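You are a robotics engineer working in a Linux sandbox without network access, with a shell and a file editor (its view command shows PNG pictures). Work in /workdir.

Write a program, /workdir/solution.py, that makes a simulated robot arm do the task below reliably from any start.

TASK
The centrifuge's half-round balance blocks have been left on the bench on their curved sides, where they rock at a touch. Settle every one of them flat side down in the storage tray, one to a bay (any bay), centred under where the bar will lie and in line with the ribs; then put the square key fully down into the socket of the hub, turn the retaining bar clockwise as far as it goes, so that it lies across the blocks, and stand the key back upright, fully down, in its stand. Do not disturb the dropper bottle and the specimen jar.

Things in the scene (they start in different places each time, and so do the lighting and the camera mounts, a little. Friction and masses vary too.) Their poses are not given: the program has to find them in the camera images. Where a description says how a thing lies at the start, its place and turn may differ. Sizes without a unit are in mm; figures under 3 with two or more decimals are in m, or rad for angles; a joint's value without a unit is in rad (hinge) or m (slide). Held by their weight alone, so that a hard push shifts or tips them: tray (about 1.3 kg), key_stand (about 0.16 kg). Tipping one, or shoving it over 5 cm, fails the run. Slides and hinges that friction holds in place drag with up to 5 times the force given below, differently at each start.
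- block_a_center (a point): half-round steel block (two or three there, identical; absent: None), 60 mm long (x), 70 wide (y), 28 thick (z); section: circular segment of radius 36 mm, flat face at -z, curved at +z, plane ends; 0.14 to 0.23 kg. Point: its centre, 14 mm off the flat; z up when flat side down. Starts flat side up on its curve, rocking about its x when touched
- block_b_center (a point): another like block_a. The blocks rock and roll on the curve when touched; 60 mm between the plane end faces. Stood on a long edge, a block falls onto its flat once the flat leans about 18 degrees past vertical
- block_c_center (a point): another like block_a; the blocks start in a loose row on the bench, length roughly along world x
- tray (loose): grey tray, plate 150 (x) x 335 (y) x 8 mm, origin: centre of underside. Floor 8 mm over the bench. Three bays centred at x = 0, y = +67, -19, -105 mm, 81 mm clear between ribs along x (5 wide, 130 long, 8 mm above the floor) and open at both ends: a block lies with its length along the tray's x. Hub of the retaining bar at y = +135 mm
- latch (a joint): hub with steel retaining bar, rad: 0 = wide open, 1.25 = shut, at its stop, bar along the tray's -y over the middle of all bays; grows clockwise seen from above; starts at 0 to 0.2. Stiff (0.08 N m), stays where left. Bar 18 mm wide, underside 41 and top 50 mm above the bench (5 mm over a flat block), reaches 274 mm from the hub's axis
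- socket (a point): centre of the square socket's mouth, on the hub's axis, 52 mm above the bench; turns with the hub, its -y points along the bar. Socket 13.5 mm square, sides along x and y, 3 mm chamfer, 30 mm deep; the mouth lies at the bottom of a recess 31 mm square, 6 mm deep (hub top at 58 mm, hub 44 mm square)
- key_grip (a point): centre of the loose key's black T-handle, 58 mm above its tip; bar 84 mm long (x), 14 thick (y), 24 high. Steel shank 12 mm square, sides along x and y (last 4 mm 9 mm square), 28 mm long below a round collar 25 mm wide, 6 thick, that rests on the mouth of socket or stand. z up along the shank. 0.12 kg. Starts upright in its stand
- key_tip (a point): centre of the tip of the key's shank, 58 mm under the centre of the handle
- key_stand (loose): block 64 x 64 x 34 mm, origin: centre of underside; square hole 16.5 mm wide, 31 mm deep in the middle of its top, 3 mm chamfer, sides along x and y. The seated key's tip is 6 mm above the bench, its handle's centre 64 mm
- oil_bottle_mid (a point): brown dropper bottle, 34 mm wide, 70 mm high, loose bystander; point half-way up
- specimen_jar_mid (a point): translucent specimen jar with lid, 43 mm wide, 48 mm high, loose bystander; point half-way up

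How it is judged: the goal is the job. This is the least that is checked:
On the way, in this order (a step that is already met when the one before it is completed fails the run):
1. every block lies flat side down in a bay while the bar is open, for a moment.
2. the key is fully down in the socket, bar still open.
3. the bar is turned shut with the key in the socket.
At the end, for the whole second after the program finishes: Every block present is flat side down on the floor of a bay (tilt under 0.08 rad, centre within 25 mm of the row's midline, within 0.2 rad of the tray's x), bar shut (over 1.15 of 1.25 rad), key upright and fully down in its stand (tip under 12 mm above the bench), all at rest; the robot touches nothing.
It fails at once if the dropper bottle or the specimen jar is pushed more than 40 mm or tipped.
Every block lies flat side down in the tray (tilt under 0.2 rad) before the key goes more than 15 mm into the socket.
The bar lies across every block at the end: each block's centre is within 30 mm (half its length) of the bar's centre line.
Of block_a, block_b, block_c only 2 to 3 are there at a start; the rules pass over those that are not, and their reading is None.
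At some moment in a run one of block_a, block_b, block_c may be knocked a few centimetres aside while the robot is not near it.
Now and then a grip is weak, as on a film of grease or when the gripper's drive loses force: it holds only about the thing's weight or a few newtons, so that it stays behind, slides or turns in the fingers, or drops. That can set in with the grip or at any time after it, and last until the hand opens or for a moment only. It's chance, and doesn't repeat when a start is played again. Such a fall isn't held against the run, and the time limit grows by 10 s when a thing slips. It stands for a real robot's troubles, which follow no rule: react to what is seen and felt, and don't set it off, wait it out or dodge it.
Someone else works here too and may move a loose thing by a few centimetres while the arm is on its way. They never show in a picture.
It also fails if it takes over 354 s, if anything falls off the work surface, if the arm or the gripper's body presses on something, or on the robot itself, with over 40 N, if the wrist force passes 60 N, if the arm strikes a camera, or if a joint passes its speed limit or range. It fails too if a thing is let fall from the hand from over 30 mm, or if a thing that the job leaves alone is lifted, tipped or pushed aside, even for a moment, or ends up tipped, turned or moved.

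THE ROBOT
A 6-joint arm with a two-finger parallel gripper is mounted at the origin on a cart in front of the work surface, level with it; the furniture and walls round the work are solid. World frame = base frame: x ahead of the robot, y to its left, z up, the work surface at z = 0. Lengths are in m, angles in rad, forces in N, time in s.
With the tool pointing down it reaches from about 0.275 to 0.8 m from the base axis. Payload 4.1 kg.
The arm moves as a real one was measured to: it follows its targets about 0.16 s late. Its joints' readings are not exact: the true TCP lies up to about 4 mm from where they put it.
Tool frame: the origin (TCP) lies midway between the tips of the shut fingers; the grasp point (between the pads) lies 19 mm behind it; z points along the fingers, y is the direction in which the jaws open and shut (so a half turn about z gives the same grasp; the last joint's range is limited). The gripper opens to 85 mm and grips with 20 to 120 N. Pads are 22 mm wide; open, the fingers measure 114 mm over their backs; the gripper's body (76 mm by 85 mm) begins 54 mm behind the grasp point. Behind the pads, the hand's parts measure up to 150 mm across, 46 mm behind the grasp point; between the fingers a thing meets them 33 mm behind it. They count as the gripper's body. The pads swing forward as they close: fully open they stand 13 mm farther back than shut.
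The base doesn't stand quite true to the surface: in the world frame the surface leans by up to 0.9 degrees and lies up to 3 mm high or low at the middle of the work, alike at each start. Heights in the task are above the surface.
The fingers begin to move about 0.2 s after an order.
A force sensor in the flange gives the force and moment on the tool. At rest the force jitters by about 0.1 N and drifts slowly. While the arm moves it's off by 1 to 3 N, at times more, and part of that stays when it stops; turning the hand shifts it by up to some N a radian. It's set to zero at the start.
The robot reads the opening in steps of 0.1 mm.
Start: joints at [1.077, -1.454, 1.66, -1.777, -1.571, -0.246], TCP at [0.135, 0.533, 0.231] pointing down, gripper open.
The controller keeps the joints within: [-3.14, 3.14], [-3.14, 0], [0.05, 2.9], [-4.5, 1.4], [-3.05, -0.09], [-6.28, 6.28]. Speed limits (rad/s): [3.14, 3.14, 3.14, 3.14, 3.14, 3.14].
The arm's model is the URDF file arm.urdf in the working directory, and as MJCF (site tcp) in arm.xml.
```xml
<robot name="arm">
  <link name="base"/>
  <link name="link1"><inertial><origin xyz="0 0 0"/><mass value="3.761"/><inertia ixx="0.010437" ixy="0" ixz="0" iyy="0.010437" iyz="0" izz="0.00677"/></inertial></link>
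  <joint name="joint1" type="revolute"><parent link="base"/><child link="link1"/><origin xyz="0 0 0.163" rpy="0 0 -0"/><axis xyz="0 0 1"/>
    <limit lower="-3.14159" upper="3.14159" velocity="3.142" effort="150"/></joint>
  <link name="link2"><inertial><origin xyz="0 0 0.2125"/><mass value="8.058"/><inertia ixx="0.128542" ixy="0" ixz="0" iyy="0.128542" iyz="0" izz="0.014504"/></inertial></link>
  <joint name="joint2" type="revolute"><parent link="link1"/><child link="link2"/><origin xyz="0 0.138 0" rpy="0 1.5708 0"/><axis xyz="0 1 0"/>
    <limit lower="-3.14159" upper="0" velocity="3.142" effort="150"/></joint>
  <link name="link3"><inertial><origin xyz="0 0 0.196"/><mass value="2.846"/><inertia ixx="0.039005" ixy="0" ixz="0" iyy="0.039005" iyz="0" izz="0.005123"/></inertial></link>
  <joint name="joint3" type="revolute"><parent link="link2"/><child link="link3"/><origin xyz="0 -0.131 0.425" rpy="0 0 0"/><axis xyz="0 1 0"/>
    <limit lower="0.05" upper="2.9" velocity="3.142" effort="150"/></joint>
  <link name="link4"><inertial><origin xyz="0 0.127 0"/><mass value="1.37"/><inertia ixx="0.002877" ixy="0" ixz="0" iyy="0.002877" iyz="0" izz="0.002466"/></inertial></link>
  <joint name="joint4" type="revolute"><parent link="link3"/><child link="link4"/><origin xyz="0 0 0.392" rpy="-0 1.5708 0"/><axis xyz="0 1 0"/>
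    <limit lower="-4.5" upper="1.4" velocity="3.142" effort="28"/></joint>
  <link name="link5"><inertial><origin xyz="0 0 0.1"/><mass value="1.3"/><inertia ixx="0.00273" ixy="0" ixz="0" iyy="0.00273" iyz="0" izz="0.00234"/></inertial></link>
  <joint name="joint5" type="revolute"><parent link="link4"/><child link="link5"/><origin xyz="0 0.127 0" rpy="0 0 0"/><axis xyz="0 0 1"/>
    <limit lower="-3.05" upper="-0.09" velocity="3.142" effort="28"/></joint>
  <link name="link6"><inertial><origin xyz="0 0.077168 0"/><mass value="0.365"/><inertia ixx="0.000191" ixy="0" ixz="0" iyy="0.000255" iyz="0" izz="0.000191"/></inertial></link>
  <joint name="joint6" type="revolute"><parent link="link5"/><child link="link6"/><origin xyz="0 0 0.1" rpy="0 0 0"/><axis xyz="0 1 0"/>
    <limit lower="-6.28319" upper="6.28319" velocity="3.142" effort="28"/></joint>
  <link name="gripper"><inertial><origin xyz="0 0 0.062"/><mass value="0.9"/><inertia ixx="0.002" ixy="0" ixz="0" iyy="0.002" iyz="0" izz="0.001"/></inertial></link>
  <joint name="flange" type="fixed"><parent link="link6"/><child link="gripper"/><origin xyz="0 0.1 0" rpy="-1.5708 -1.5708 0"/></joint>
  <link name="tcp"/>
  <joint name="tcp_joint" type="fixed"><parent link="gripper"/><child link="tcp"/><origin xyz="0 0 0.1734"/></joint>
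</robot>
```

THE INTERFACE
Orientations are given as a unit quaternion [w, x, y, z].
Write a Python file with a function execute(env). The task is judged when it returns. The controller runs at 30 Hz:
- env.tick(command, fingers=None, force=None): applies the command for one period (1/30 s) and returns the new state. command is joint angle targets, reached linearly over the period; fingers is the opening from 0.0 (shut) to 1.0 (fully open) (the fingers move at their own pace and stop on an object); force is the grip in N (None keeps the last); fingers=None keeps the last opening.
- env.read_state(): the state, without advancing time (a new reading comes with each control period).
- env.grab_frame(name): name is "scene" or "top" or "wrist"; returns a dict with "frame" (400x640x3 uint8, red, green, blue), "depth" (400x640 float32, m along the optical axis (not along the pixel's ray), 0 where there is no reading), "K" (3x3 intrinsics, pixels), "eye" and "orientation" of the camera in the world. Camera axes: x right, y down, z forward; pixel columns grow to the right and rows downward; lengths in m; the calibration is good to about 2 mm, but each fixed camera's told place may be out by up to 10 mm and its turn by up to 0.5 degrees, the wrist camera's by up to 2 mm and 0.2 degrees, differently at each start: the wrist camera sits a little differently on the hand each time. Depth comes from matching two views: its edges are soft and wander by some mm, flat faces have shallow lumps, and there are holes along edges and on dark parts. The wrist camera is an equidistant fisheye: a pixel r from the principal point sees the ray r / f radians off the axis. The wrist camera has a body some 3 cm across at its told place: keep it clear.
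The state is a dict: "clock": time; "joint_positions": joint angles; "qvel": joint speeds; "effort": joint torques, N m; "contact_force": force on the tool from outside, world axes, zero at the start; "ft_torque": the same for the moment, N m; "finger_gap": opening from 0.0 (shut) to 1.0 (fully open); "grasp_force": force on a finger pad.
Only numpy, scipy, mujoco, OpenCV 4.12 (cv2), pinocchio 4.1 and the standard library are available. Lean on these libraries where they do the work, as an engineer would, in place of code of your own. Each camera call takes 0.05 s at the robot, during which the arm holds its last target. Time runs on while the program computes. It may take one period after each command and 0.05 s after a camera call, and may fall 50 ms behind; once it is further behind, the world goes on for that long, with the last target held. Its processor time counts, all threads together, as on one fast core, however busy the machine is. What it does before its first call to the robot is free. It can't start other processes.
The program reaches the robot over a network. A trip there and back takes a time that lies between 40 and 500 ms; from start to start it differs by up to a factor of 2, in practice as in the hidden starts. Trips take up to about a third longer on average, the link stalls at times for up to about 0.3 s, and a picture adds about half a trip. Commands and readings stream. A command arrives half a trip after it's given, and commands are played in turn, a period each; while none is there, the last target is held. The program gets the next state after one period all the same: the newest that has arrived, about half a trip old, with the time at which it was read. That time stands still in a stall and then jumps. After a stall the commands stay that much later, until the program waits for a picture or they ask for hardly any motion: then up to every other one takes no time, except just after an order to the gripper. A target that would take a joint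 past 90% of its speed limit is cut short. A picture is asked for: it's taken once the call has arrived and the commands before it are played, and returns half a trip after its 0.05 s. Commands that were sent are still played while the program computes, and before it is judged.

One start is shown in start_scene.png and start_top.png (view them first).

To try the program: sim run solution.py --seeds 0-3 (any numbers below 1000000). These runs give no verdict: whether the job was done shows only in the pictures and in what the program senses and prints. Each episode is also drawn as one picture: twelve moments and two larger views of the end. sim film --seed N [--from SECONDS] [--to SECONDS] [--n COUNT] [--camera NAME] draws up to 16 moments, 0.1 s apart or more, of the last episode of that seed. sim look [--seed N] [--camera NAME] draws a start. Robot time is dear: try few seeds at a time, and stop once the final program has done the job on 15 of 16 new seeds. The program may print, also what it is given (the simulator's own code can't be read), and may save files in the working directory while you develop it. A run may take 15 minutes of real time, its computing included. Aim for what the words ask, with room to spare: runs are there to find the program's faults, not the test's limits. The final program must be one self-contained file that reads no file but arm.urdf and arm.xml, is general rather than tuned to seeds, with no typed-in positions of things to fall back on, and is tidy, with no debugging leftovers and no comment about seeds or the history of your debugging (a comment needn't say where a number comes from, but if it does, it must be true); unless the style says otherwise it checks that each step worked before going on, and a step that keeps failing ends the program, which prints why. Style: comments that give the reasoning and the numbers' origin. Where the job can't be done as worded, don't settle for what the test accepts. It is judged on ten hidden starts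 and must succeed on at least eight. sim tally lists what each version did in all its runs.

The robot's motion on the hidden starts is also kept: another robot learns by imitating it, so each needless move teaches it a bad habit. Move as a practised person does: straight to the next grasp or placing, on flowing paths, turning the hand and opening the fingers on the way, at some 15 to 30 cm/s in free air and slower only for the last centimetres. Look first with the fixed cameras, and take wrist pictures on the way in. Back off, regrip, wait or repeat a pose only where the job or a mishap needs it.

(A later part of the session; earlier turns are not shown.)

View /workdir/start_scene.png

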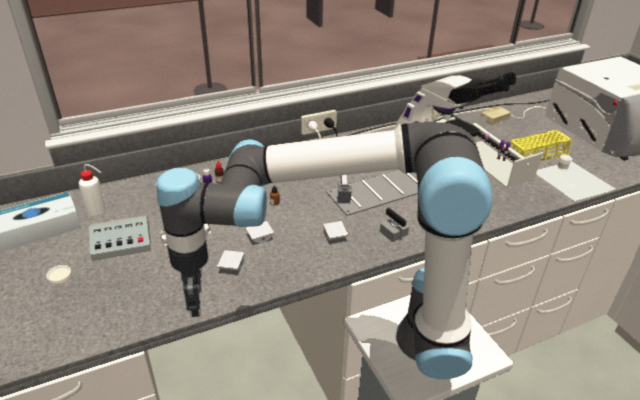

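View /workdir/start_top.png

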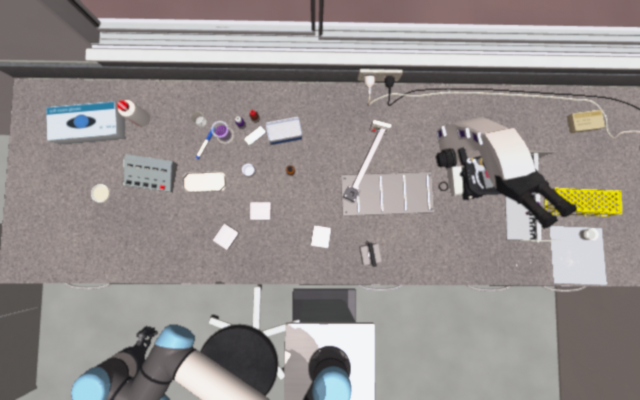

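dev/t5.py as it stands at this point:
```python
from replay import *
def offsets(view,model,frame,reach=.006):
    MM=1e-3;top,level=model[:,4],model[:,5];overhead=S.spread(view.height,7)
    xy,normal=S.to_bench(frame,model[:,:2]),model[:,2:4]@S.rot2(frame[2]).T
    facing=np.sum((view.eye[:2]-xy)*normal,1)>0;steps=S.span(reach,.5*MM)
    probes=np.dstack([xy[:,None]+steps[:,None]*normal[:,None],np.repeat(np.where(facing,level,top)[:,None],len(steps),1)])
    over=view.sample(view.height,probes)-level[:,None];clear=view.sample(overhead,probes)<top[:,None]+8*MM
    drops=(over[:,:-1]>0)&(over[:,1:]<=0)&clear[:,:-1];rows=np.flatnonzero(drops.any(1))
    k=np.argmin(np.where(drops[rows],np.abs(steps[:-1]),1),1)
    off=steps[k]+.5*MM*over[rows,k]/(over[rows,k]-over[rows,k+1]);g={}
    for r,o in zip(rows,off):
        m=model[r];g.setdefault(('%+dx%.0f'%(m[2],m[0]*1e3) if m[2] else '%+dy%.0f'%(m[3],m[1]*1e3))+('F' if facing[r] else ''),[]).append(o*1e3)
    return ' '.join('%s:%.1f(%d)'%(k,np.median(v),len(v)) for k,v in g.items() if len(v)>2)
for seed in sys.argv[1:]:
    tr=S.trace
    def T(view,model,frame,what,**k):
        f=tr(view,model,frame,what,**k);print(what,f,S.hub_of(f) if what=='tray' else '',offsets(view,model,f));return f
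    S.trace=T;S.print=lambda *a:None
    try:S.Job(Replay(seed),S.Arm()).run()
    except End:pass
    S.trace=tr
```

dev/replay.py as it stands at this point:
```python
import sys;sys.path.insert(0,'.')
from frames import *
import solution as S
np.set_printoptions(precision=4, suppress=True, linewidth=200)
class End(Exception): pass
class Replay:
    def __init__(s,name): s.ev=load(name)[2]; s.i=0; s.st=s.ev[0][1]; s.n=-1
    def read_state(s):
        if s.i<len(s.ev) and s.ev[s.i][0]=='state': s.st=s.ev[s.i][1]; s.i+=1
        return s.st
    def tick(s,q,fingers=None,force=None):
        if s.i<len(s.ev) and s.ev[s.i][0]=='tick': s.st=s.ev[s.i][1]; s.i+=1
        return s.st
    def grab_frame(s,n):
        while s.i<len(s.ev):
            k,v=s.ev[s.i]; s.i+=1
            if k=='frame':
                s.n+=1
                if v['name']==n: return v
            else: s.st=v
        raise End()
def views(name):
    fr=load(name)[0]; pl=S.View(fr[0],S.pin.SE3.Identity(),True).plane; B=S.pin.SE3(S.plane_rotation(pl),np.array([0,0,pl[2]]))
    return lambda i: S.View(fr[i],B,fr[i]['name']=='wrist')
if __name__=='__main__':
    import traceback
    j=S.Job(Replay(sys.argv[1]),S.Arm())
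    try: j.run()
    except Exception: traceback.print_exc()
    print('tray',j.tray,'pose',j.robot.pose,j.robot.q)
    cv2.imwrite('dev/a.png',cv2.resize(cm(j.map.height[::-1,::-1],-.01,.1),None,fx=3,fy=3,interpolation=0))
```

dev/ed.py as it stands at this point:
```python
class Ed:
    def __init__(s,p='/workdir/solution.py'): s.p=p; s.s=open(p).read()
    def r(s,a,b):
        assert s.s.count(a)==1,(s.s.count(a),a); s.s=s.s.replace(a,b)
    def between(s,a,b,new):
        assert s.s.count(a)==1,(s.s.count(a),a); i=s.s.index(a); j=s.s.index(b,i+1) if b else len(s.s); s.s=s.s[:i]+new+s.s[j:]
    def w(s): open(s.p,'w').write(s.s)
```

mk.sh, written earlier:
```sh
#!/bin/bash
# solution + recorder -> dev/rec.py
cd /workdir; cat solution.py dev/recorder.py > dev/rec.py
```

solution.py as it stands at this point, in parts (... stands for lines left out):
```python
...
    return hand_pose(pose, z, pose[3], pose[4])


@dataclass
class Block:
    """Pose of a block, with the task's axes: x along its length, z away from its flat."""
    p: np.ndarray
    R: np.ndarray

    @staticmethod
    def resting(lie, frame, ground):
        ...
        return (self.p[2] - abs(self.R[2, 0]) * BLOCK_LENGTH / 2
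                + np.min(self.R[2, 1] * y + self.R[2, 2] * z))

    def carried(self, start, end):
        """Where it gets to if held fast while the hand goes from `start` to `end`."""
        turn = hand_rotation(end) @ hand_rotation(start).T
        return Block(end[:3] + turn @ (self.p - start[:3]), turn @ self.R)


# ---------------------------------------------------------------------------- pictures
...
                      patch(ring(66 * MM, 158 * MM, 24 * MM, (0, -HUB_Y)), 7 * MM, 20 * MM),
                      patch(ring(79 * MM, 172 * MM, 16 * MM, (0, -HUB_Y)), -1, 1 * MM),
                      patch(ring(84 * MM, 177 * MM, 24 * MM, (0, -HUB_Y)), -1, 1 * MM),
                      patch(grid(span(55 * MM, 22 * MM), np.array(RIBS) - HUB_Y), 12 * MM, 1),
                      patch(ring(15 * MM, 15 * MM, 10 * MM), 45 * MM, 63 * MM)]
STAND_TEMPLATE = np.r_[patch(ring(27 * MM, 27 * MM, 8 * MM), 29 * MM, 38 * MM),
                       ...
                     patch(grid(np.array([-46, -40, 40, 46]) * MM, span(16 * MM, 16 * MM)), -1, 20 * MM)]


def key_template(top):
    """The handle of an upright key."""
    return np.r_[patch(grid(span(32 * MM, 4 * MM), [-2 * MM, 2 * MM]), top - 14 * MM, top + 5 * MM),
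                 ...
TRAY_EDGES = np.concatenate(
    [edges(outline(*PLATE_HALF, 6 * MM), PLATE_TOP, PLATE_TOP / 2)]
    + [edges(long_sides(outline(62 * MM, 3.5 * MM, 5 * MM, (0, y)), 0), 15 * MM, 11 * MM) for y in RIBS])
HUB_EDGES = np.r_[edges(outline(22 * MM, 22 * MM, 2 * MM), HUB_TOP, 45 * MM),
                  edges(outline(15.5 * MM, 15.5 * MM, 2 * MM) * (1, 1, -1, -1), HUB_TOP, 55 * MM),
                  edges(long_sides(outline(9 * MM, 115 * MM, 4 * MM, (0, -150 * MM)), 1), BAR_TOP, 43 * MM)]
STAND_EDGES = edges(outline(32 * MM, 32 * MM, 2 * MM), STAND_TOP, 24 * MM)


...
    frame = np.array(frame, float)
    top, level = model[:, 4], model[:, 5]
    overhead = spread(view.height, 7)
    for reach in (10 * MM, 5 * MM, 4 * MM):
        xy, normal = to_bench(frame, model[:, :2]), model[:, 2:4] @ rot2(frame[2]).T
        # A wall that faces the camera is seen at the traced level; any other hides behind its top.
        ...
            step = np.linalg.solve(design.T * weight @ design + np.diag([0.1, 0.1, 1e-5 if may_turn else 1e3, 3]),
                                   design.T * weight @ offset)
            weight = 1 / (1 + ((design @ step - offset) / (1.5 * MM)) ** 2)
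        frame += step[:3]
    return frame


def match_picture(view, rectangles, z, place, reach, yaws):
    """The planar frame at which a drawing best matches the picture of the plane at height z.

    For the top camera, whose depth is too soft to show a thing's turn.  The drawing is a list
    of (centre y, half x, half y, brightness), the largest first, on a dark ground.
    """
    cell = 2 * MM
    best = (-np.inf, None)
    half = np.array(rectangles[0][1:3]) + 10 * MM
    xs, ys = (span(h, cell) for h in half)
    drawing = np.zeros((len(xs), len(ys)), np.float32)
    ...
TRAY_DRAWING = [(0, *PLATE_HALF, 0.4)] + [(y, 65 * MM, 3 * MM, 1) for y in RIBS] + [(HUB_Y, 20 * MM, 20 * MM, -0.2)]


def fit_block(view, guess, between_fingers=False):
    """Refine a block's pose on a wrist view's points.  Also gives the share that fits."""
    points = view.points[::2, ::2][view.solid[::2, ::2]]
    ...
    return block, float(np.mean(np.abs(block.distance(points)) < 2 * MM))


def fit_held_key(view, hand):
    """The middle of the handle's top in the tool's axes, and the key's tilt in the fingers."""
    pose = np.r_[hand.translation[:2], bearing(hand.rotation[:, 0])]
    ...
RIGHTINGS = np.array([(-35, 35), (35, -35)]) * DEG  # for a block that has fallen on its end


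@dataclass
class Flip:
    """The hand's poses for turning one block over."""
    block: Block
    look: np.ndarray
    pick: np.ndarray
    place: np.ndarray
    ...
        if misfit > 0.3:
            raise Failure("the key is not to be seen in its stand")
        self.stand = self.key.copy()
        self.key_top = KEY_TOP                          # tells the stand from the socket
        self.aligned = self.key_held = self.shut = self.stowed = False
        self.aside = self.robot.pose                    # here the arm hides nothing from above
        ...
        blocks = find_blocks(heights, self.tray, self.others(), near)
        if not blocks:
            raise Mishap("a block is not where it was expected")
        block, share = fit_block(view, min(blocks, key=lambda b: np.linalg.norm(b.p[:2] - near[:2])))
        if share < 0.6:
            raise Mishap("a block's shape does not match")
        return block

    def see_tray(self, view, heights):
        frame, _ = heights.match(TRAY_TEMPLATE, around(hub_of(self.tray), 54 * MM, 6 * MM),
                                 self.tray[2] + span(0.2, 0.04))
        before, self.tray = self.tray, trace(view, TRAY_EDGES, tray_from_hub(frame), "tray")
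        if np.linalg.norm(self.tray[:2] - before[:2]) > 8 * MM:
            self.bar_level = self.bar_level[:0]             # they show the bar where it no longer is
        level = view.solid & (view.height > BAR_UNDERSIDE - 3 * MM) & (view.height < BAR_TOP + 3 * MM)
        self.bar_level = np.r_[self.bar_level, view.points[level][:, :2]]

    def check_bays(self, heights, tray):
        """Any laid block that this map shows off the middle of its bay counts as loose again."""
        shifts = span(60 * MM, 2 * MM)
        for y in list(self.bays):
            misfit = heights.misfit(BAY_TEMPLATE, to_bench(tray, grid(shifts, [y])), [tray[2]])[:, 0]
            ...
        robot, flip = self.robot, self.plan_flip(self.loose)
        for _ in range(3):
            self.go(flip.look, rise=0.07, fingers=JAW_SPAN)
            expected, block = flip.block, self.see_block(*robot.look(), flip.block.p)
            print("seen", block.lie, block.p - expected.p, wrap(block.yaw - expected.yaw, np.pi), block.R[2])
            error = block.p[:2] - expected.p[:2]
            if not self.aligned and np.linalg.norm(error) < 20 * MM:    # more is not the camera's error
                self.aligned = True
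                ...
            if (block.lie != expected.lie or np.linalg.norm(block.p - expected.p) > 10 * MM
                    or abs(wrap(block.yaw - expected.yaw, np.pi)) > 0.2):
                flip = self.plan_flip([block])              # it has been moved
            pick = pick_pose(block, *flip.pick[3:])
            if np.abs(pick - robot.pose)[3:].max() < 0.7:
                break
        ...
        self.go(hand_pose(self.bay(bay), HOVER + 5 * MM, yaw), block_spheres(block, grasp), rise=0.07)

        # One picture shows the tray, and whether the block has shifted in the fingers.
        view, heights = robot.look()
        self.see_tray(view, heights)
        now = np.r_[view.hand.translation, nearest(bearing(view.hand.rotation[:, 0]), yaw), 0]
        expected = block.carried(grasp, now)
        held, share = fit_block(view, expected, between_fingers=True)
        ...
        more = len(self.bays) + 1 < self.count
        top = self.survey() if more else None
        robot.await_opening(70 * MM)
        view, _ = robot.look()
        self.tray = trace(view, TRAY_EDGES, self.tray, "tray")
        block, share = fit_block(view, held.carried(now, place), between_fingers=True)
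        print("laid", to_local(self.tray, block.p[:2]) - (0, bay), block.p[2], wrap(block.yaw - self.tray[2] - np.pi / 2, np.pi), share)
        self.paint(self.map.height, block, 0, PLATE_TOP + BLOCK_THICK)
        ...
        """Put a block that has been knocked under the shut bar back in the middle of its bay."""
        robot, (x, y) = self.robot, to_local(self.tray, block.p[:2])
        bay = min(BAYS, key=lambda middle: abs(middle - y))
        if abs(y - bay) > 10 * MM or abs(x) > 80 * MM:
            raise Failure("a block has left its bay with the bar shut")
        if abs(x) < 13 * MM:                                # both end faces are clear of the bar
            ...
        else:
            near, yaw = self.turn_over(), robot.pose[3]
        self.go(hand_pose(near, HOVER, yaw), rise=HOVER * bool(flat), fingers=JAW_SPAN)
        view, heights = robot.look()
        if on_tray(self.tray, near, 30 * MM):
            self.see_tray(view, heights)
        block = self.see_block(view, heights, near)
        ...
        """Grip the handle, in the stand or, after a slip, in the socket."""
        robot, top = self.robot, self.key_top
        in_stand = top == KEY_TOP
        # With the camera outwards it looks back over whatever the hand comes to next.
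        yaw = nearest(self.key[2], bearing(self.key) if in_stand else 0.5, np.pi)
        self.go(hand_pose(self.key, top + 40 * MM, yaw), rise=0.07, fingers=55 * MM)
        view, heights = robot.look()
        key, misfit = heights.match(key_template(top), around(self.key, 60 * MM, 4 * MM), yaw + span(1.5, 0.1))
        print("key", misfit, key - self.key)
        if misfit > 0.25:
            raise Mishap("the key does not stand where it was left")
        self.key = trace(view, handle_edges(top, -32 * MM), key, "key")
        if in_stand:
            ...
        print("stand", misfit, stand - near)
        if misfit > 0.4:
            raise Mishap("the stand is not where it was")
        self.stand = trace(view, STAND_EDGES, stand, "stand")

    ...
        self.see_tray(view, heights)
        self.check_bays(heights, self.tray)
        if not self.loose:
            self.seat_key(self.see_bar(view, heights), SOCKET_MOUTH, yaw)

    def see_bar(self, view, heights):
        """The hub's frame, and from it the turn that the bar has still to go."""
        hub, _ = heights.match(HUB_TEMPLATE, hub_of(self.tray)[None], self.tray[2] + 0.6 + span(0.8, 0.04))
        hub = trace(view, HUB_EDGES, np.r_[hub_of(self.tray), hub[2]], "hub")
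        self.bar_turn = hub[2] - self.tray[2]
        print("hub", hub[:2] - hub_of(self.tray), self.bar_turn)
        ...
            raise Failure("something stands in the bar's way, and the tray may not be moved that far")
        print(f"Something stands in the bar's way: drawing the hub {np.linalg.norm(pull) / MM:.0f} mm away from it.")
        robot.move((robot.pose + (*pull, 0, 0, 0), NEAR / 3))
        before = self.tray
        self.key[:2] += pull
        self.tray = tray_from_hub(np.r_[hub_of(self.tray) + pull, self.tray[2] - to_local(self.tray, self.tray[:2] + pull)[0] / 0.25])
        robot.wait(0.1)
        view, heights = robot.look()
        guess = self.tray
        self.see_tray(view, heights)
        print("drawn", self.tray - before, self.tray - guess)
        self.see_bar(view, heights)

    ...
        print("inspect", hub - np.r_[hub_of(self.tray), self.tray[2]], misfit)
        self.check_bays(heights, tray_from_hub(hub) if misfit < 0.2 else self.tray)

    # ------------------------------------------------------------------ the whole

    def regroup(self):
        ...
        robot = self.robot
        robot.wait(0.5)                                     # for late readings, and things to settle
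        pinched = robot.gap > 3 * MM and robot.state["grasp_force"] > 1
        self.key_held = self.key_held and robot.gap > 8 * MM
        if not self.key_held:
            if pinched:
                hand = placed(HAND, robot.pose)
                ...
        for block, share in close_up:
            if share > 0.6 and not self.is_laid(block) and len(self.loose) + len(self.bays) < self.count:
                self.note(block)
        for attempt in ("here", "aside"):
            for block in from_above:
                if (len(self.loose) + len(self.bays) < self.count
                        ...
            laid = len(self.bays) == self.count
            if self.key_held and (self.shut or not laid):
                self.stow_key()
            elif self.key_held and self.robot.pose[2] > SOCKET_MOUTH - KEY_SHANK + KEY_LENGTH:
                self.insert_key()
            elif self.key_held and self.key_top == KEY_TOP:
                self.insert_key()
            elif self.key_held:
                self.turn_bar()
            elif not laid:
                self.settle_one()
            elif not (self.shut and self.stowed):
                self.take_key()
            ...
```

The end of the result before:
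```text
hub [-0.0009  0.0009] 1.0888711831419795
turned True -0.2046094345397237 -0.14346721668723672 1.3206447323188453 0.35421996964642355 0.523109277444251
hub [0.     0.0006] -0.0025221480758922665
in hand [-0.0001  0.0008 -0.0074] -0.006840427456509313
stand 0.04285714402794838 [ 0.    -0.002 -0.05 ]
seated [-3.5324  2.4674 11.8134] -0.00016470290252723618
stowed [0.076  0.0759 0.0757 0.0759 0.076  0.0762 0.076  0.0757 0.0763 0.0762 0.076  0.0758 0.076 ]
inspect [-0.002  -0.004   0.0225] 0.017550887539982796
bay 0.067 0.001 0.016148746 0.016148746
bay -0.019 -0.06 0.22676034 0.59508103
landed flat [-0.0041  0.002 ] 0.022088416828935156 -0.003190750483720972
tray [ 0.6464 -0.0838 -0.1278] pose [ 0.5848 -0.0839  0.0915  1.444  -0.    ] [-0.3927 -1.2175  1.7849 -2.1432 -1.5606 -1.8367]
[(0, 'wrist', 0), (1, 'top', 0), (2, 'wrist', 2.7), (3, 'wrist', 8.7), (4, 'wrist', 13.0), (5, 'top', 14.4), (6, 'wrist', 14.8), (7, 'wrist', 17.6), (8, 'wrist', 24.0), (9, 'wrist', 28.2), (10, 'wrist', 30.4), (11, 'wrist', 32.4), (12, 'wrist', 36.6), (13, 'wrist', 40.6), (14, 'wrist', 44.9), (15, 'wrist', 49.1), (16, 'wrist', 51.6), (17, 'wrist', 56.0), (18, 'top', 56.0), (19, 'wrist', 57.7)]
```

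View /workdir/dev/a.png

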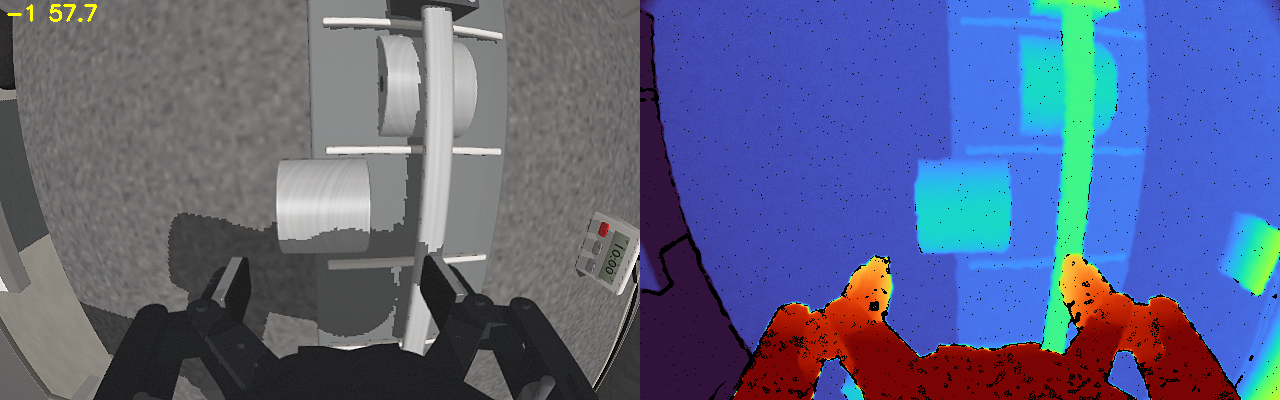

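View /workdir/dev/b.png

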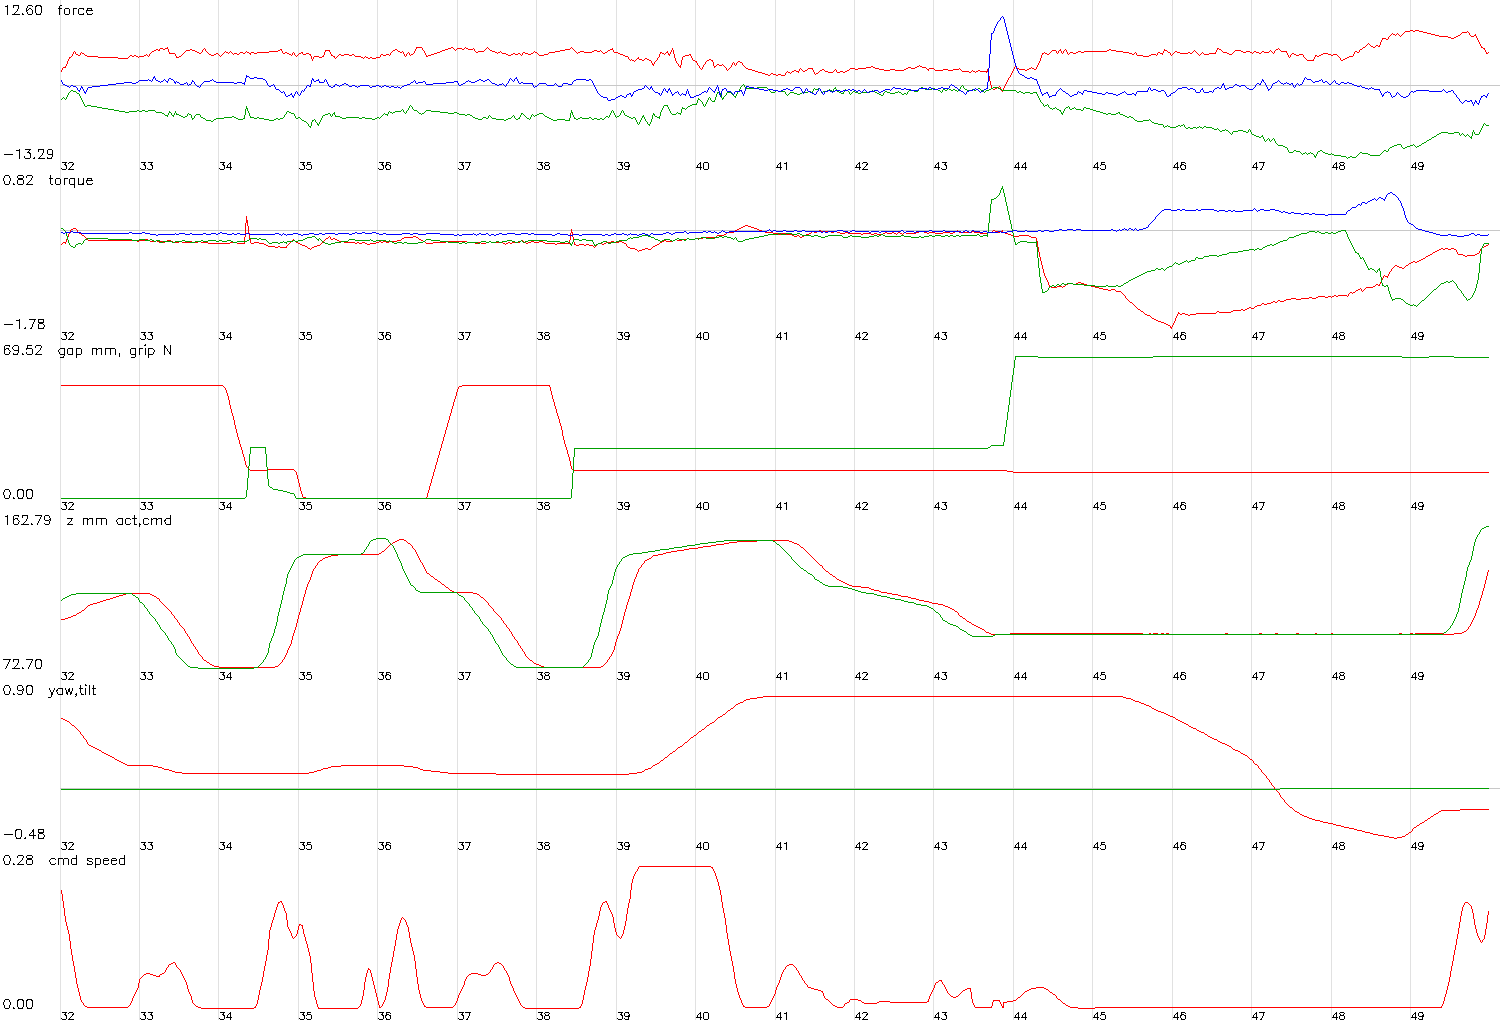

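```bash
cd /workdir; python3 dev/t5.py 0 2>&1 | grep -E "^tray|^hub"; cat > dev/t10.py <<'E'
from replay import *
m=S.HeightMap.match
def M(s,t,p,y):
    r=m(s,t,p,y)
    if t is S.TRAY_TEMPLATE: print('match',S.tray_from_hub(r[0]),r[1])
    return r
S.HeightMap.match=M;S.print=lambda*a:None
tr=S.trace
def T(view,model,frame,what,**k):
    f=tr(view,model,frame,what,**k)
    if what=='tray':print('   trace',f,f-frame)
    return f
S.trace=T
for s in sys.argv[1:]:
    try:S.Job(Replay(s),S.Arm()).run()
    except (End,S.Failure):pass
E
python3 dev/t10.py 0 13
```

```text
tray [ 0.6553 -0.0807 -0.1919] [0.6811 0.0518] +1y168:-0.5(20) -1x-75:-0.7(24) +1x75:-0.9(19) -1y106:-0.4(8) +1y114F:-0.9(6)
tray [ 0.6554 -0.0812 -0.1902] [0.681  0.0514] +1y168:-0.5(20) -1x-75:-1.1(20) +1x75:-1.4(12) -1y106:-1.0(6) +1y114F:-0.8(4) -1y20:-0.5(19) +1y28F:-1.1(18)
tray [ 0.6555 -0.0808 -0.1902] [0.681  0.0517] -1x-75:-0.9(33) +1x75:-0.9(26) -1y106F:-1.0(20) +1y114:-1.0(14) -1y20:-1.2(23) +1y28F:-1.1(23)
tray [ 0.6553 -0.0813 -0.1913] [0.681  0.0513] -1x-75:-1.3(26) +1x75:-1.3(23) -1y106F:-1.3(16) -1y20:-1.1(23) +1y28F:-0.9(23) -1y-66:-0.4(19) +1y-58F:-1.2(19)
tray [ 0.6547 -0.0806 -0.1929] [0.6806 0.0519] +1y168F:-0.4(25) -1x-75:-0.9(16) +1x75:-0.8(33) -1y106:-0.3(4) +1y114F:-1.3(3) -1y20:-0.8(10) +1y28F:-0.8(10)
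hub [0.6802 0.0522 0.896 ]  -1y-22:-0.2(5) +1y22:-0.4(19) -1x-22:0.3(6) +1x22F:-0.5(19) +1y-16F:-0.1(7) -1y16F:-0.0(13) +1x-16F:-0.3(3) -1x16:-0.5(13) -1x-9:-1.7(57) +1x9F:-1.5(57)
tray [ 0.6485 -0.0744 -0.1172] [0.6643 0.0597] +1y168F:-0.6(25) -1x-75:-0.9(8) +1x75:-0.8(24) +1y114F:-1.0(5)
hub [0.6635 0.0606 0.9717]  -1y-22:1.1(3) +1y22:-1.2(9) +1x22F:-0.8(7) +1y-16F:-1.1(5) -1y16F:0.4(6) -1x16:0.3(3) -1x-9:-2.1(57) +1x9F:-2.1(57)
tray [ 0.6467 -0.0726 -0.1268] [0.6638 0.0613] -1y-168:-1.7(19) +1y168:-0.6(12) -1x-75:-1.0(35) +1x75F:-0.9(55) -1y106:-1.1(8) +1y114F:-0.9(8) -1y20:-1.0(17) +1y28F:-0.6(17) -1y-66:-0.1(17) +1y-58F:-1.3(8) -1y-152:-0.3(16) +1y-144F:-0.4(16)
hub [ 0.6638  0.0619 -0.1293]  -1y-22:0.0(4) +1y22:-0.4(10) +1x22F:-0.6(7) +1y-16F:-0.4(3) -1y16F:-0.1(7) -1x16:-0.1(3) -1x-9:-1.7(57) +1x9F:-1.6(57)
tray [ 0.6464 -0.0838 -0.1278] [0.6636 0.0501] -1x-75:-0.9(34) +1x75:-1.0(40) +1y114:-1.5(6) +1y28F:0.2(5)
match [ 0.6605 -0.0842 -0.205 ] 0.28978779911994934
match [ 0.6553 -0.0795 -0.185 ] 0.17835213243961334
   trace [ 0.6553 -0.0807 -0.1919] [ 0.     -0.0013 -0.0069]
   trace [ 0.6554 -0.0812 -0.1902] [ 0.0001 -0.0005  0.0017]
match [ 0.6554 -0.0812 -0.1902] 0.18734107911586761
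   trace [ 0.6555 -0.0808 -0.1902] [ 0.      0.0004 -0.    ]
   trace [ 0.6553 -0.0813 -0.1913] [-0.0001 -0.0005 -0.0011]
match [ 0.654  -0.079  -0.2013] 0.1701105386018753
   trace [ 0.6547 -0.0806 -0.1929] [ 0.0007 -0.0016  0.0083]
match [ 0.6489 -0.0726 -0.1088] 0.21184617280960083
   trace [ 0.6485 -0.0744 -0.1172] [-0.0004 -0.0018 -0.0084]
match [ 0.6459 -0.07   -0.1372] 0.0973803848028183
   trace [ 0.6467 -0.0726 -0.1268] [ 0.0009 -0.0026  0.0105]
match [ 0.6467 -0.0946 -0.1268] 0.22152653336524963
   trace [ 0.6464 -0.0838 -0.1278] [-0.0003  0.0109 -0.0011]
match [ 0.6119 -0.1483 -0.105 ] 0.2811778783798218
match [ 0.5948 -0.1742 -0.095 ] 0.19173593819141388
   trace [ 0.5954 -0.1734 -0.0957] [ 0.0006  0.0007 -0.0007]
   trace [ 0.5952 -0.1742 -0.0949] [-0.0002 -0.0008  0.0008]
match [ 0.5952 -0.1762 -0.0949] 0.19358673691749573
   trace [ 0.5957 -0.1742 -0.0943] [0.0005 0.002  0.0006]
   trace [ 0.5952 -0.1745 -0.0947] [-0.0005 -0.0003 -0.0004]
match [ 0.5958 -0.1744 -0.1047] 0.1797124594449997
   trace [ 0.5958 -0.1742 -0.0941] [-0.      0.0002  0.0106]
   trace [ 0.5953 -0.1747 -0.0933] [-0.0005 -0.0005  0.0008]
match [ 0.596  -0.1745 -0.1033] 0.1776697188615799
   trace [ 0.5955 -0.1738 -0.0948] [-0.0004  0.0008  0.0085]
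match [ 0.5931 -0.1763 -0.1145] 0.10667657852172852
   trace [ 0.5938 -0.1743 -0.1109] [0.0007 0.002  0.0036]
match [ 0.5932 -0.1744 -0.1009] 0.19382604956626892
   trace [ 0.5941 -0.1745 -0.112 ] [ 0.001  -0.0001 -0.0111]
```

```bash
cd /workdir; cat > dev/e7.py <<'E'
from ed import Ed
e=Ed()
e.r("patch(grid(span(55 * MM, 22 * MM), np.array(RIBS) - HUB_Y), 12 * MM, 1)","patch(grid(span(60 * MM, 6 * MM), np.array(RIBS) - HUB_Y), 13 * MM, 1)")
e.r('''        frame += step[:3]
    return frame
''','''        frame += step[:3]
    # Edges along each of its axes must bear the fit out, or it may have slid along the other.
    fits = np.zeros(len(model), bool)
    fits[rows[weight > 0.5]] = True
    in_sight = clear.all(1) | fits
    for edges_across in (model[:, 2] != 0, model[:, 3] != 0):
        found, looked_for = np.sum(fits & edges_across), np.sum(in_sight & edges_across)
        QUAL.append((int(found), int(looked_for)))
        if found < max(6, 0.5 * looked_for):
            raise Mishap(f"the {what} does not match its outline")
    return frame
QUAL = []
''')
e.between("        frame, _ = heights.match(TRAY_TEMPLATE, around(hub_of(self.tray), 54","        if np.linalg.norm(self.tray[:2] - before",'''        before = self.tray
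        try:
            self.tray = trace(view, TRAY_EDGES, before, "tray")
        except Mishap:                                      # it has been moved
            frame, _ = heights.match(TRAY_TEMPLATE, around(hub_of(before), 54 * MM, 6 * MM),
                                     before[2] + span(0.24, 0.04))
            self.tray = trace(view, TRAY_EDGES, tray_from_hub(frame), "tray")
''')
e.r('''        view, _ = robot.look()
        self.tray = trace(view, TRAY_EDGES, self.tray, "tray")
''','''        view, heights = robot.look()
        self.see_tray(view, heights)
''')
e.r('''        level = view.solid & (view.height > BAR_UNDERSIDE - 3 * MM) & (view.height < BAR_TOP + 3 * MM)
        self.bar_level = np.r_[self.bar_level, view.points[level][:, :2]]
''','''        if self.robot.pose[2] > 0.075:                      # lower down, the fingers would be among them
            level = view.solid & (view.height > BAR_UNDERSIDE - 3 * MM) & (view.height < BAR_TOP + 3 * MM)
            self.bar_level = np.r_[self.bar_level, view.points[level][:, :2]]
''')
e.w()
E
python3 dev/e7.py; cat > dev/t10.py <<'E'
from replay import *
S.print=lambda*a:None
tr=S.trace;rng=np.random.default_rng(0);stats=[]
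def T(view,model,frame,what,**k):
    S.QUAL.clear()
    try:f=tr(view,model,frame,what,**k)
    except S.Mishap as m: print('  FAIL',m,S.QUAL);raise
    print(' ',what[:5],S.QUAL,end='')
    return f
st=S.Job.see_tray
def ST(self,view,h):
    st(self,view,h);good=self.tray;S.trace=tr;bl=self.bar_level
    for k in range(12):
        self.tray=good+rng.uniform(-1,1,3)*(.04,.04,.12)*rng.uniform(.2,1)
        try: st(self,view,h);stats.append('ok' if np.abs((self.tray-good)/(.002,.002,.02)).max()<1 else 'WRONG')
        except S.Mishap: stats.append('miss')
    self.tray=good;S.trace=T;self.bar_level=bl
S.trace=T;S.Job.see_tray=ST
import collections
for s in sys.argv[1:]:
    try:S.Job(Replay(s),S.Arm()).run()
    except (End,S.Failure):pass
    print('\n',s,collections.Counter(stats));stats.clear()
E
python3 dev/t10.py 0 6 9 10 13
```

```text
  tray [(43, 43), (35, 35)]  tray [(32, 32), (65, 66)]  tray [(59, 59), (80, 80)]  tray [(49, 49), (100, 100)]  key [(17, 17), (132, 132)]  stand [(34, 35), (56, 56)]  key [(17, 17), (74, 74)]  stand [(17, 17), (57, 57)]  key i [(17, 17), (35, 36)]  tray [(48, 49), (51, 52)]  hub [(143, 155), (37, 49)]  tray [(32, 33), (32, 32)]  hub [(113, 124), (14, 26)]  tray [(89, 90), (117, 136)]  hub [(123, 124), (22, 28)]  key i [(17, 17), (35, 36)]  stand [(39, 39), (58, 58)]  tray [(71, 73), (97, 98)]
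 0 Counter({'ok': 91, 'miss': 5})
  tray [(39, 39), (35, 35)]  tray [(32, 32), (67, 68)]  tray [(61, 61), (68, 68)]  tray [(48, 48), (94, 96)]  key [(17, 17), (132, 132)]  stand [(35, 36), (57, 58)]  key i [(17, 17), (33, 36)]  tray [(51, 51), (53, 53)]  hub [(138, 151), (49, 60)]  tray [(37, 37), (36, 36)]  hub [(121, 124), (13, 24)]  tray [(87, 89), (116, 137)]  hub [(120, 124), (16, 28)]  key i [(17, 17), (33, 36)]  stand [(41, 41), (56, 58)]
 6 Counter({'ok': 77, 'miss': 6, 'WRONG': 1})
  FAIL the tray does not match its outline [(0, 35)]
  tray [(39, 39), (32, 32)]  tray [(33, 33), (65, 65)]  tray [(60, 60), (83, 83)]  tray [(49, 49), (96, 96)]  tray [(65, 65), (90, 90)]  tray [(50, 50), (98, 99)]  key [(17, 17), (132, 132)]  stand [(35, 35), (58, 58)]  key i [(17, 17), (33, 36)]  tray [(86, 87), (143, 178)]  key i [(17, 17), (33, 36)]  stand [(40, 40), (58, 58)]  tray [(73, 74), (109, 123)]  tray [(57, 58), (83, 83)]  tray [(49, 49), (90, 93)]  key [(17, 17), (132, 132)]  stand [(35, 35), (55, 55)]  key i [(17, 17), (32, 36)]  tray [(85, 87), (155, 173)]  hub [(96, 96), (33, 43)]  tray [(71, 75), (133, 148)]  hub [(77, 77), (8, 10)]  tray [(62, 62), (83, 84)]  hub [(80, 80), (9, 10)]  key i [(17, 17), (33, 36)]  stand [(58, 58), (41, 41)]
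 9 Counter({'ok': 139, 'miss': 17})
  tray [(39, 39), (34, 35)]  tray [(33, 33), (64, 64)]  tray [(57, 60), (83, 84)]  tray [(50, 50), (96, 97)]  tray [(64, 64), (91, 92)]  tray [(50, 50), (98, 100)]  key [(17, 17), (132, 132)]  stand [(34, 34), (58, 58)]  key i [(17, 17), (35, 36)]  tray [(99, 99), (160, 177)]  hub [(93, 93), (35, 45)]  tray [(62, 62), (84, 85)]  hub [(80, 80), (9, 10)]  key i [(17, 17), (35, 36)]  stand [(57, 58), (42, 42)]
 10 Counter({'ok': 88, 'miss': 8})
  FAIL the tray is not where it was expected []
  tray [(34, 34), (33, 33)]  tray [(32, 33), (63, 63)]  tray [(63, 63), (88, 88)]  tray [(50, 50), (97, 97)]  tray [(65, 65), (92, 92)]  tray [(51, 51), (105, 105)]  key [(17, 17), (132, 132)]  stand [(35, 35), (49, 49)]  key i [(17, 17), (34, 36)]  tray [(43, 44), (45, 47)]  hub [(137, 151), (50, 60)]  tray [(88, 89), (94, 116)]  hub [(120, 124), (15, 25)]  tray [(40, 43), (68, 75)]  FAIL the hub does not match its outline [(34, 34), (0, 0)]

 13 Counter({'ok': 100, 'miss': 8})
```

```bash
cd /workdir; cat > dev/e8.py <<'E'
from ed import Ed
e=Ed()
e.r("for reach in (10 * MM, 5 * MM, 4 * MM):","for reach in (10 * MM, 7 * MM, 4 * MM, 4 * MM):")
e.between("HUB_EDGES = np.r_","STAND_EDGES",'''BAR_EDGES = edges(long_sides(outline(9 * MM, 115 * MM, 4 * MM, (0, -150 * MM)), 1), BAR_TOP, 43 * MM)
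HUB_EDGES = np.r_[edges(outline(22 * MM, 22 * MM, 2 * MM), HUB_TOP, 45 * MM),
                  edges(outline(15.5 * MM, 15.5 * MM, 2 * MM) * (1, 1, -1, -1), HUB_TOP, 55 * MM),     # the recess
                  BAR_EDGES]
''')
e.r("        if found < max(6, 0.5 * looked_for):","        if edges_across.any() and found < max(6, 0.5 * looked_for):")
e.r('''    def see_bar(self, view, heights):
        """The hub's frame, and from it the turn that the bar has still to go."""''','''    def see_bar(self, view, heights, model=BAR_EDGES):
        """The hub's frame, and from it the turn that the bar has still to go."""''')
e.r("hub = trace(view, HUB_EDGES, np.r_","hub = trace(view, model, np.r_")
e.r("self.seat_key(self.see_bar(view, heights),","self.seat_key(self.see_bar(view, heights, HUB_EDGES),")
e.r('''        # With the camera outwards it looks back over whatever the hand comes to next.
        yaw = nearest(self.key[2], bearing(self.key) if in_stand else 0.5, np.pi)''','''        # The camera goes on the side from which it will have the bar in view.
        yaw = nearest(self.key[2], self.tray[2] + self.bar_turn - np.pi / 2 + 0.3, np.pi)''')
e.between("        before = self.tray\n        try:","        if np.linalg.norm(self.tray[:2] - before",'''        before = guess = self.tray
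        places = around(hub_of(before), 54 * MM, 6 * MM)
        for tries_left in reversed(range(6)):
            try:
                self.tray = trace(view, TRAY_EDGES, guess, "tray")
                break
            except Mishap:                                  # it has been moved: try the next best match
                if not tries_left:
                    raise
                places = places[np.linalg.norm(places - hub_of(guess), axis=1) > 8 * MM]
                guess = tray_from_hub(heights.match(TRAY_TEMPLATE, places, before[2] + span(0.24, 0.04))[0])
''')
e.w()
E
python3 dev/e8.py; sed -i "s/except S.Mishap: stats.append('miss')/except S.Mishap: stats.append('miss%.3f'%self.robot.pose[2])/; s/^    print(' ',what.*//" dev/t10.py; python3 dev/t10.py 0 6 9 10 13
```

```text

 0 Counter({'ok': 96})

 6 Counter({'ok': 82, 'WRONG': 1, 'miss0.025': 1})
  FAIL the tray does not match its outline [(0, 35)]

 9 Counter({'ok': 153, 'miss0.025': 3})

 10 Counter({'ok': 93, 'WRONG': 2, 'miss0.025': 1})
  FAIL the tray is not where it was expected []

 13 Counter({'ok': 107, 'miss0.025': 1})
```

```bash
cd /workdir; cat > dev/e9.py <<'E'
from ed import Ed
e=Ed()
e.r('''        QUAL.append((int(found), int(looked_for)))
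''','');e.r("QUAL = []\n","")
e.r('''@dataclass
class Block:
    """Pose of a block, with the task's axes: x along its length, z away from its flat."""
    p: np.ndarray
    R: np.ndarray
''','''@dataclass(eq=False)
class Body:
    """A thing's place and orientation."""
    p: np.ndarray
    R: np.ndarray

    def carried(self, start, end):
        """Where it gets to if held fast while the hand goes from `start` to `end`."""
        turn = hand_rotation(end) @ hand_rotation(start).T
        return type(self)(end[:3] + turn @ (self.p - start[:3]), turn @ self.R)


class Key(Body):
    """The key when it has fallen over: p is the middle of its collar, z points to its handle."""
    stiff_axes = np.full(3, 0.1)

    @staticmethod
    def lying(frame, ground):
        """With its handle towards +x of the frame.  On collar and handle it slopes by 9 degrees."""
        turn = pin.rpy.rpyToMatrix(0, 99 * DEG, frame[2]) @ pin.rpy.rpyToMatrix(0, 0, np.pi / 2)
        return Key(np.array([*frame[:2], ground + 12.5 * MM]), turn)

    def distance(self, points):
        """Signed distance of points from its surface."""
        local = (points - self.p) @ self.R / MM
        handle = np.max(np.abs(local - (0, 0, 27)) - (42, 7, 12), 1)
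        shank = np.max(np.abs(local + (0, 0, 8)) - (6, 6, 23), 1)
        collar = np.maximum(np.hypot(local[:, 0], local[:, 1]) - 12.5, np.abs(local[:, 2]) - 3)
        return np.minimum.reduce([handle, shank, collar]) * MM

    def lowest(self):
        return self.p[2] - 12.5 * MM


class Block(Body):
    """A block, with the task's axes: x along its length, z away from its flat."""

    @property
    def stiff_axes(self):
        """How firmly a fit keeps to the guess about each axis.  A curve does not show a roll."""
        return np.array([0.1 if self.lie == "curve" else 10, 0.1, 0.1])
''')
e.between('''
    def carried(self, start, end):
        """Where it gets to if held fast while the hand goes from `start` to `end`."""
        turn = hand_rotation(end) @ hand_rotation(start).T
        return Block(''',"\n\n# ------","")
e.r('''def key_template(top):''','''FALLEN_KEY_TEMPLATE = np.r_[patch(grid([22 * MM, 32 * MM], span(36 * MM, 9 * MM)), 11 * MM, 24 * MM),
                            patch(grid(np.arange(-24, 12, 4) * MM, [-1 * MM, 1 * MM]), 16 * MM, 32 * MM),
                            patch(ring(19 * MM, 49 * MM, 14 * MM, (27 * MM, 0)), -1, 8 * MM),
                            patch(grid(np.arange(-28, -8, 6) * MM, [-15 * MM, 15 * MM]), -1, 8 * MM)]


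def key_template(top):''')
e.between("def fit_block(","def fit_held_key",'''def fit_body(view, guess, between_fingers=False):
    """Refine a block's or fallen key's pose on a wrist view's points.  Also gives the share that fits."""
    points = view.points[::2, ::2][view.solid[::2, ::2]]
    points = points[np.abs(points - guess.p).max(1) < 60 * MM].astype(float)
    points = points[(points[:, 2] > guess.lowest() + 9 * MM) & (guess.distance(points) < 8 * MM)]  # no ribs
    if between_fingers:
        points = points[np.abs((points - guess.p) @ guess.R[:, 0]) < 25 * MM]
    if len(points) < 60:
        return guess, 0.0
    points = points[::len(points) // 700 + 1]

    def moved(x):
        """Shifted and turned by x, in mm (turns: as at 30 mm from the middle)."""
        return type(guess)(guess.p + x[:3] * MM, guess.R @ pin.exp3(x[3:] / 30))

    prior = np.r_[0.05, 0.05, 0.05, guess.stiff_axes]
    body = moved(least_squares(lambda x: np.r_[moved(x).distance(points) / MM, prior * x], np.zeros(6),
                               loss="soft_l1", max_nfev=15).x)
    return body, float(np.mean(np.abs(body.distance(points)) < 2 * MM))


''')
e.s=e.s.replace("fit_block(","fit_body(")
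e.r("shifts = span(60 * MM, 2 * MM)","shifts = span(84 * MM, 2 * MM)")
e.r("abs(y - bay) > 10 * MM or abs(x) > 80 * MM","abs(y - bay) > 15 * MM or abs(x) > 100 * MM")
e.r('''    def see_tray(self''','''    def blocks_in(self, view, heights):
        """All loose blocks that a wrist view shows clearly."""
        fits = [fit_body(view, block) for block in find_blocks(heights, self.tray, self.others(), limit=0.2)
                if not self.is_laid(block)]
        return [block for block, share in fits if share > 0.8]

    def see_tray(self''')
e.r('''            expected, block = flip.block, self.see_block(*robot.look(), flip.block.p)
''','''            view, heights = robot.look()
            expected, block = flip.block, self.see_block(view, heights, flip.block.p)
''')
e.between("            error = block.p[:2] - expected.p[:2]","            pick = pick_pose(block, *flip",'''            knocked = [other for other in (self.blocks_in(view, heights) if len(self.loose) > 1 else [])
                       if all(np.linalg.norm(other.p - known.p) > 22 * MM for known in [block, *self.loose])]
            error = block.p[:2] - expected.p[:2]
            if not self.aligned and np.linalg.norm(error) < 22 * MM:    # more is not the camera's error
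                self.aligned = True
                robot.realign(error)
                for seen in (block, *knocked):
                    seen.p[:2] -= error
            for seen in (block, *knocked):
                self.note(seen)
            if block.lie == "flat":
                return block.p[:2]
            if (knocked or block.lie != expected.lie or np.linalg.norm(block.p - expected.p) > 12 * MM
                    or abs(wrap(block.yaw - expected.yaw, np.pi)) > 0.2):
                flip = self.plan_flip([block])
''')
e.between("        close_up = [fit_body","        for attempt in (\"here\"",'''        for block in self.blocks_in(view, heights)[:self.count - len(self.bays)]:
            self.note(block)
''')
e.r('''            raise Mishap("the key does not stand where it was left")''','''            self.key_top = None
            raise Mishap("the key does not stand where it was left")''')
e.r("# tells the stand from the socket","# where it last stood; None once it has fallen")
e.r('''    # ------------------------------------------------------------------ the whole''','''    def find_fallen_key(self):
        """Look under the hand, then along the way that the key is carried."""
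        robot, hub = self.robot, hub_of(self.tray)
        for xy in (robot.pose[:2], (self.stand[:2] + hub) / 2, self.stand[:2], hub):
            self.go(hand_pose(xy, 0.17, robot.pose[3]), fingers=JAW_SPAN)
            view, heights = robot.look()
            found = []
            for ground in (0.0, PLATE_TOP / 2, PLATE_TOP, 14 * MM):
                frame, misfit = heights.match(FALLEN_KEY_TEMPLATE + (0, 0, ground, ground),
                                              heights.places(ground + 19 * MM, ground + 32 * MM), span(np.pi, 0.13))
                found.append((misfit, *fit_body(view, Key.lying(frame, ground))))
            misfit, key, share = min(found, key=lambda item: item[0])
            print("fallen", [(round(f[0], 2), round(f[2], 2)) for f in found], key.p, key.R[2])
            if misfit < 0.25 and share > 0.75:
                return key
        raise Failure("the key has fallen and does not lie where it can be picked up")

    def rescue_key(self):
        """Pick a fallen key up by its collar, swing it upright and let it slide into its stand."""
        robot, key = self.robot, self.find_fallen_key()
        # The hand leans 27 degrees towards the handle, and so 72 once the key is upright.
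        yaw = nearest(bearing(key.R[:, 2]), robot.pose[3])
        for _ in range(2):                                  # a second look from close by, then the grasp
            pick = hand_pose(key.p - 3 * MM * key.R[:, 2], key.p[2], yaw, np.arccos(key.R[2, 2]) - 72 * DEG)
            back = np.r_[-hand_rotation(pick)[:, 2], 0, 0]
            pick += 11 * MM * back                          # the fingertips must clear the ground
            if robot.gap > 60 * MM:
                self.go(pick + 75 * MM * back, fingers=50 * MM)
                key, share = fit_body(robot.look()[0], key)
                print("close", key.p, key.R[2], share)
        robot.move((pick + 50 * MM * back, NEAR), (pick, NEAR / 2))
        robot.grip(25 * MM, TURNING_GRIP)
        self.map.height[np.linalg.norm(HeightMap.XY - self.stand[:2], axis=-1) < 55 * MM] = STAND_TOP

        def over_stand(held, at, yaw, tip_height):
            pose = hand_pose((0, 0), 0, yaw, at[4] - np.arctan2(held.R[:2, 2] @ heading(at[3]), held.R[2, 2]))
            upright = held.carried(at, pose)
            pose[:3] = np.r_[self.stand[:2], tip_height] - (upright.p - 31 * MM * upright.R[:, 2])
            return pose

        # Lean to the side of the stand that has room for the hand.
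        obstacles, load, options = Obstacles(self.map.height), spheres((0, 0, 11, 48)), []
        for turn in (0, np.pi / 2, -np.pi / 2, np.pi, -np.pi):
            hover = over_stand(key, pick, nearest(self.stand[2], yaw, np.pi / 2) + turn, STAND_TOP + 30 * MM)
            legs, q, shortfall = self.route(robot.pose, robot.q, hover, obstacles, load, rise=0.11, descend=0.11)
            room = None if legs is None else self.room([hover - (0, 0, 40 * MM, 0, 0)], q, obstacles)[0]
            if room is not None:
                options.append((crowding(room[0, 4:].min()) + crowding(SAFE - shortfall) + 0.1 * abs(turn), legs))
        if not options:
            raise Failure("there is no room to stand the fallen key up")
        robot.move(*min(options, key=lambda item: item[0])[1])
        robot.wait(0.3)
        view, heights = robot.look()
        self.see_stand(view, heights, self.stand)
        held, share = fit_body(view, key.carried(pick, robot.pose))
        print("rescue", [o[0] for o in options], robot.pose, held.p - key.carried(pick, robot.pose).p, held.R[2], share)
        if share < 0.5:
            held = key.carried(pick, robot.pose)
        # The fingers are 12 mm up the shank, so it is let go 9 mm in and slides the last 19 mm.
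        entered = over_stand(held, robot.pose, robot.pose[3], STAND_TOP - 9 * MM)
        robot.approach(at_height(entered, entered[2] + 13 * MM), entered[2] + 22 * MM, NEAR / 2)
        print("entered", robot.lower(entered[2], 6), robot.pose[2] - entered[2])
        self.let_go_of_key()
        robot.move((robot.pose - 50 * MM * np.r_[hand_rotation(robot.pose)[:, 2], 0, 0], NEAR))
        self.key, self.key_top = np.r_[self.stand[:2], robot.pose[3] + np.pi / 2], KEY_TOP

    # ------------------------------------------------------------------ the whole''')
e.r('''        self.key_held = self.key_held and robot.gap > 8 * MM
''','''        if self.key_held and robot.gap < 8 * MM:
            self.key_held = False
            if np.linalg.norm(robot.pose[:2] - self.key[:2]) > 0.12:    # too far on to have stayed behind
                self.key_top = None
''')
e.r('''            elif not laid:
                self.settle_one()''','''            elif self.key_top is None:
                self.rescue_key()
            elif not laid:
                self.settle_one()''')
e.between("            elif self.key_held and self.robot.pose[2] >","            elif self.key_held:\n                self.turn_bar",'''            elif self.key_held and (self.key_top == KEY_TOP or self.robot.pose[2] > self.key_top):
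                self.insert_key()
''')
e.w()
E
python3 dev/e9.py; cat > dev/inj_drop.py <<'E'

# dev only: make the hand lose its load once in flight
_tick=_Env.tick; _plan=dict(PLAN)
def tick(s,q,fingers=None,force=None):
    d=s.__dict__
    if fingers==0 and force!=TURNING_GRIP: d['n']=d.get('n',0)+1; d['k']=0
    d['k']=d.get('k',0)+1
    w=_plan.get(d.get('n'))
    if w and d['k']==w: fingers=min(1,s.ticks[-1][3]['finger_gap']+.05); builtins.print('INJECT',s.t)
    if w and d['k']==w+6: fingers=0.
    return _tick(s,q,fingers,force)
_Env.tick=tick
E
dev/mk.sh; (cat dev/rec.py; echo "PLAN={5:48}"; cat dev/inj_drop.py) > dev/inj.py; sim run dev/inj.py --seeds 3 | grep -v -E " (held|stowed) "
```

```text
seed 3: stopped at 42.88 s: the force at the wrist passed 60 N (42.88 s, 0.64 s of it while the program computed)
  peaks (forces smoothed over 0.04 s; joint_speed as a share of its limit): {'wrist_N': 60.11, 'joint_speed': 0.6}; upsets: ['tray was moved 25 mm at 12.2 s', 'block_c knocked at 34.5 s']
  printed:
    0.0 plan 0.2733 [ 0.3679  0.2877  0.023   1.2508 -1.117 ] [0.397  0.25   0.0434 1.2508 1.0472]
    2.5 seen curve [ 0.005  -0.0091 -0.    ] 0.0392 [-0.0114 -0.0335 -0.9994]
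    8.7 landed flat [ 0.     -0.0049] 0.0142 0.0088
    15.3 laid [ 0.0002 -0.0001] 0.0222 -0.001 0.9983
    15.3 plan 0.5745 [0.6027 0.2051 0.0234 1.4908 0.8029] [ 0.5017  0.1922  0.0434  1.4908 -1.3614]
    17.3 seen curve [-0.0038  0.0032 -0.0005] 0.0245 [ 0.015   0.0348 -0.9993]
    23.6 landed flat [-0.0027 -0.0042] 0.0141 -0.0146
    29.7 laid [0.     0.0001] 0.0221 -0.0016 1.0
    31.6 key 0.0145 [-0.006  0.004 -0.125]
    31.6 stand 0.1677 [ 0.    -0.002  0.075]
    INJECT 34.6083
    35.5 Mishap: the load slipped out of the fingers.
    36.6 fallen [(0.1, 0.6), (0.11, 0.68), (0.12, 0.75), (0.17, 0.61)] [ 0.4948 -0.0746  0.0172] [-0.0838  0.9821 -0.1684]
    37.9 fallen [(0.11, 0.94), (0.13, 0.78), (0.15, 0.8), (0.14, 0.66)] [ 0.479  -0.0965  0.0125] [-0.1434  0.9803  0.1357]
    40.0 close [ 0.4786 -0.0965  0.0127] [-0.2063  0.9662  0.1545] 0.9594
    42.1 Mishap: the fingers closed to 50 mm, not 25 mm.
    rec 0.431790
seed 3 drawn, picture: /workdir/pics/film_33_3.png
1 run
```

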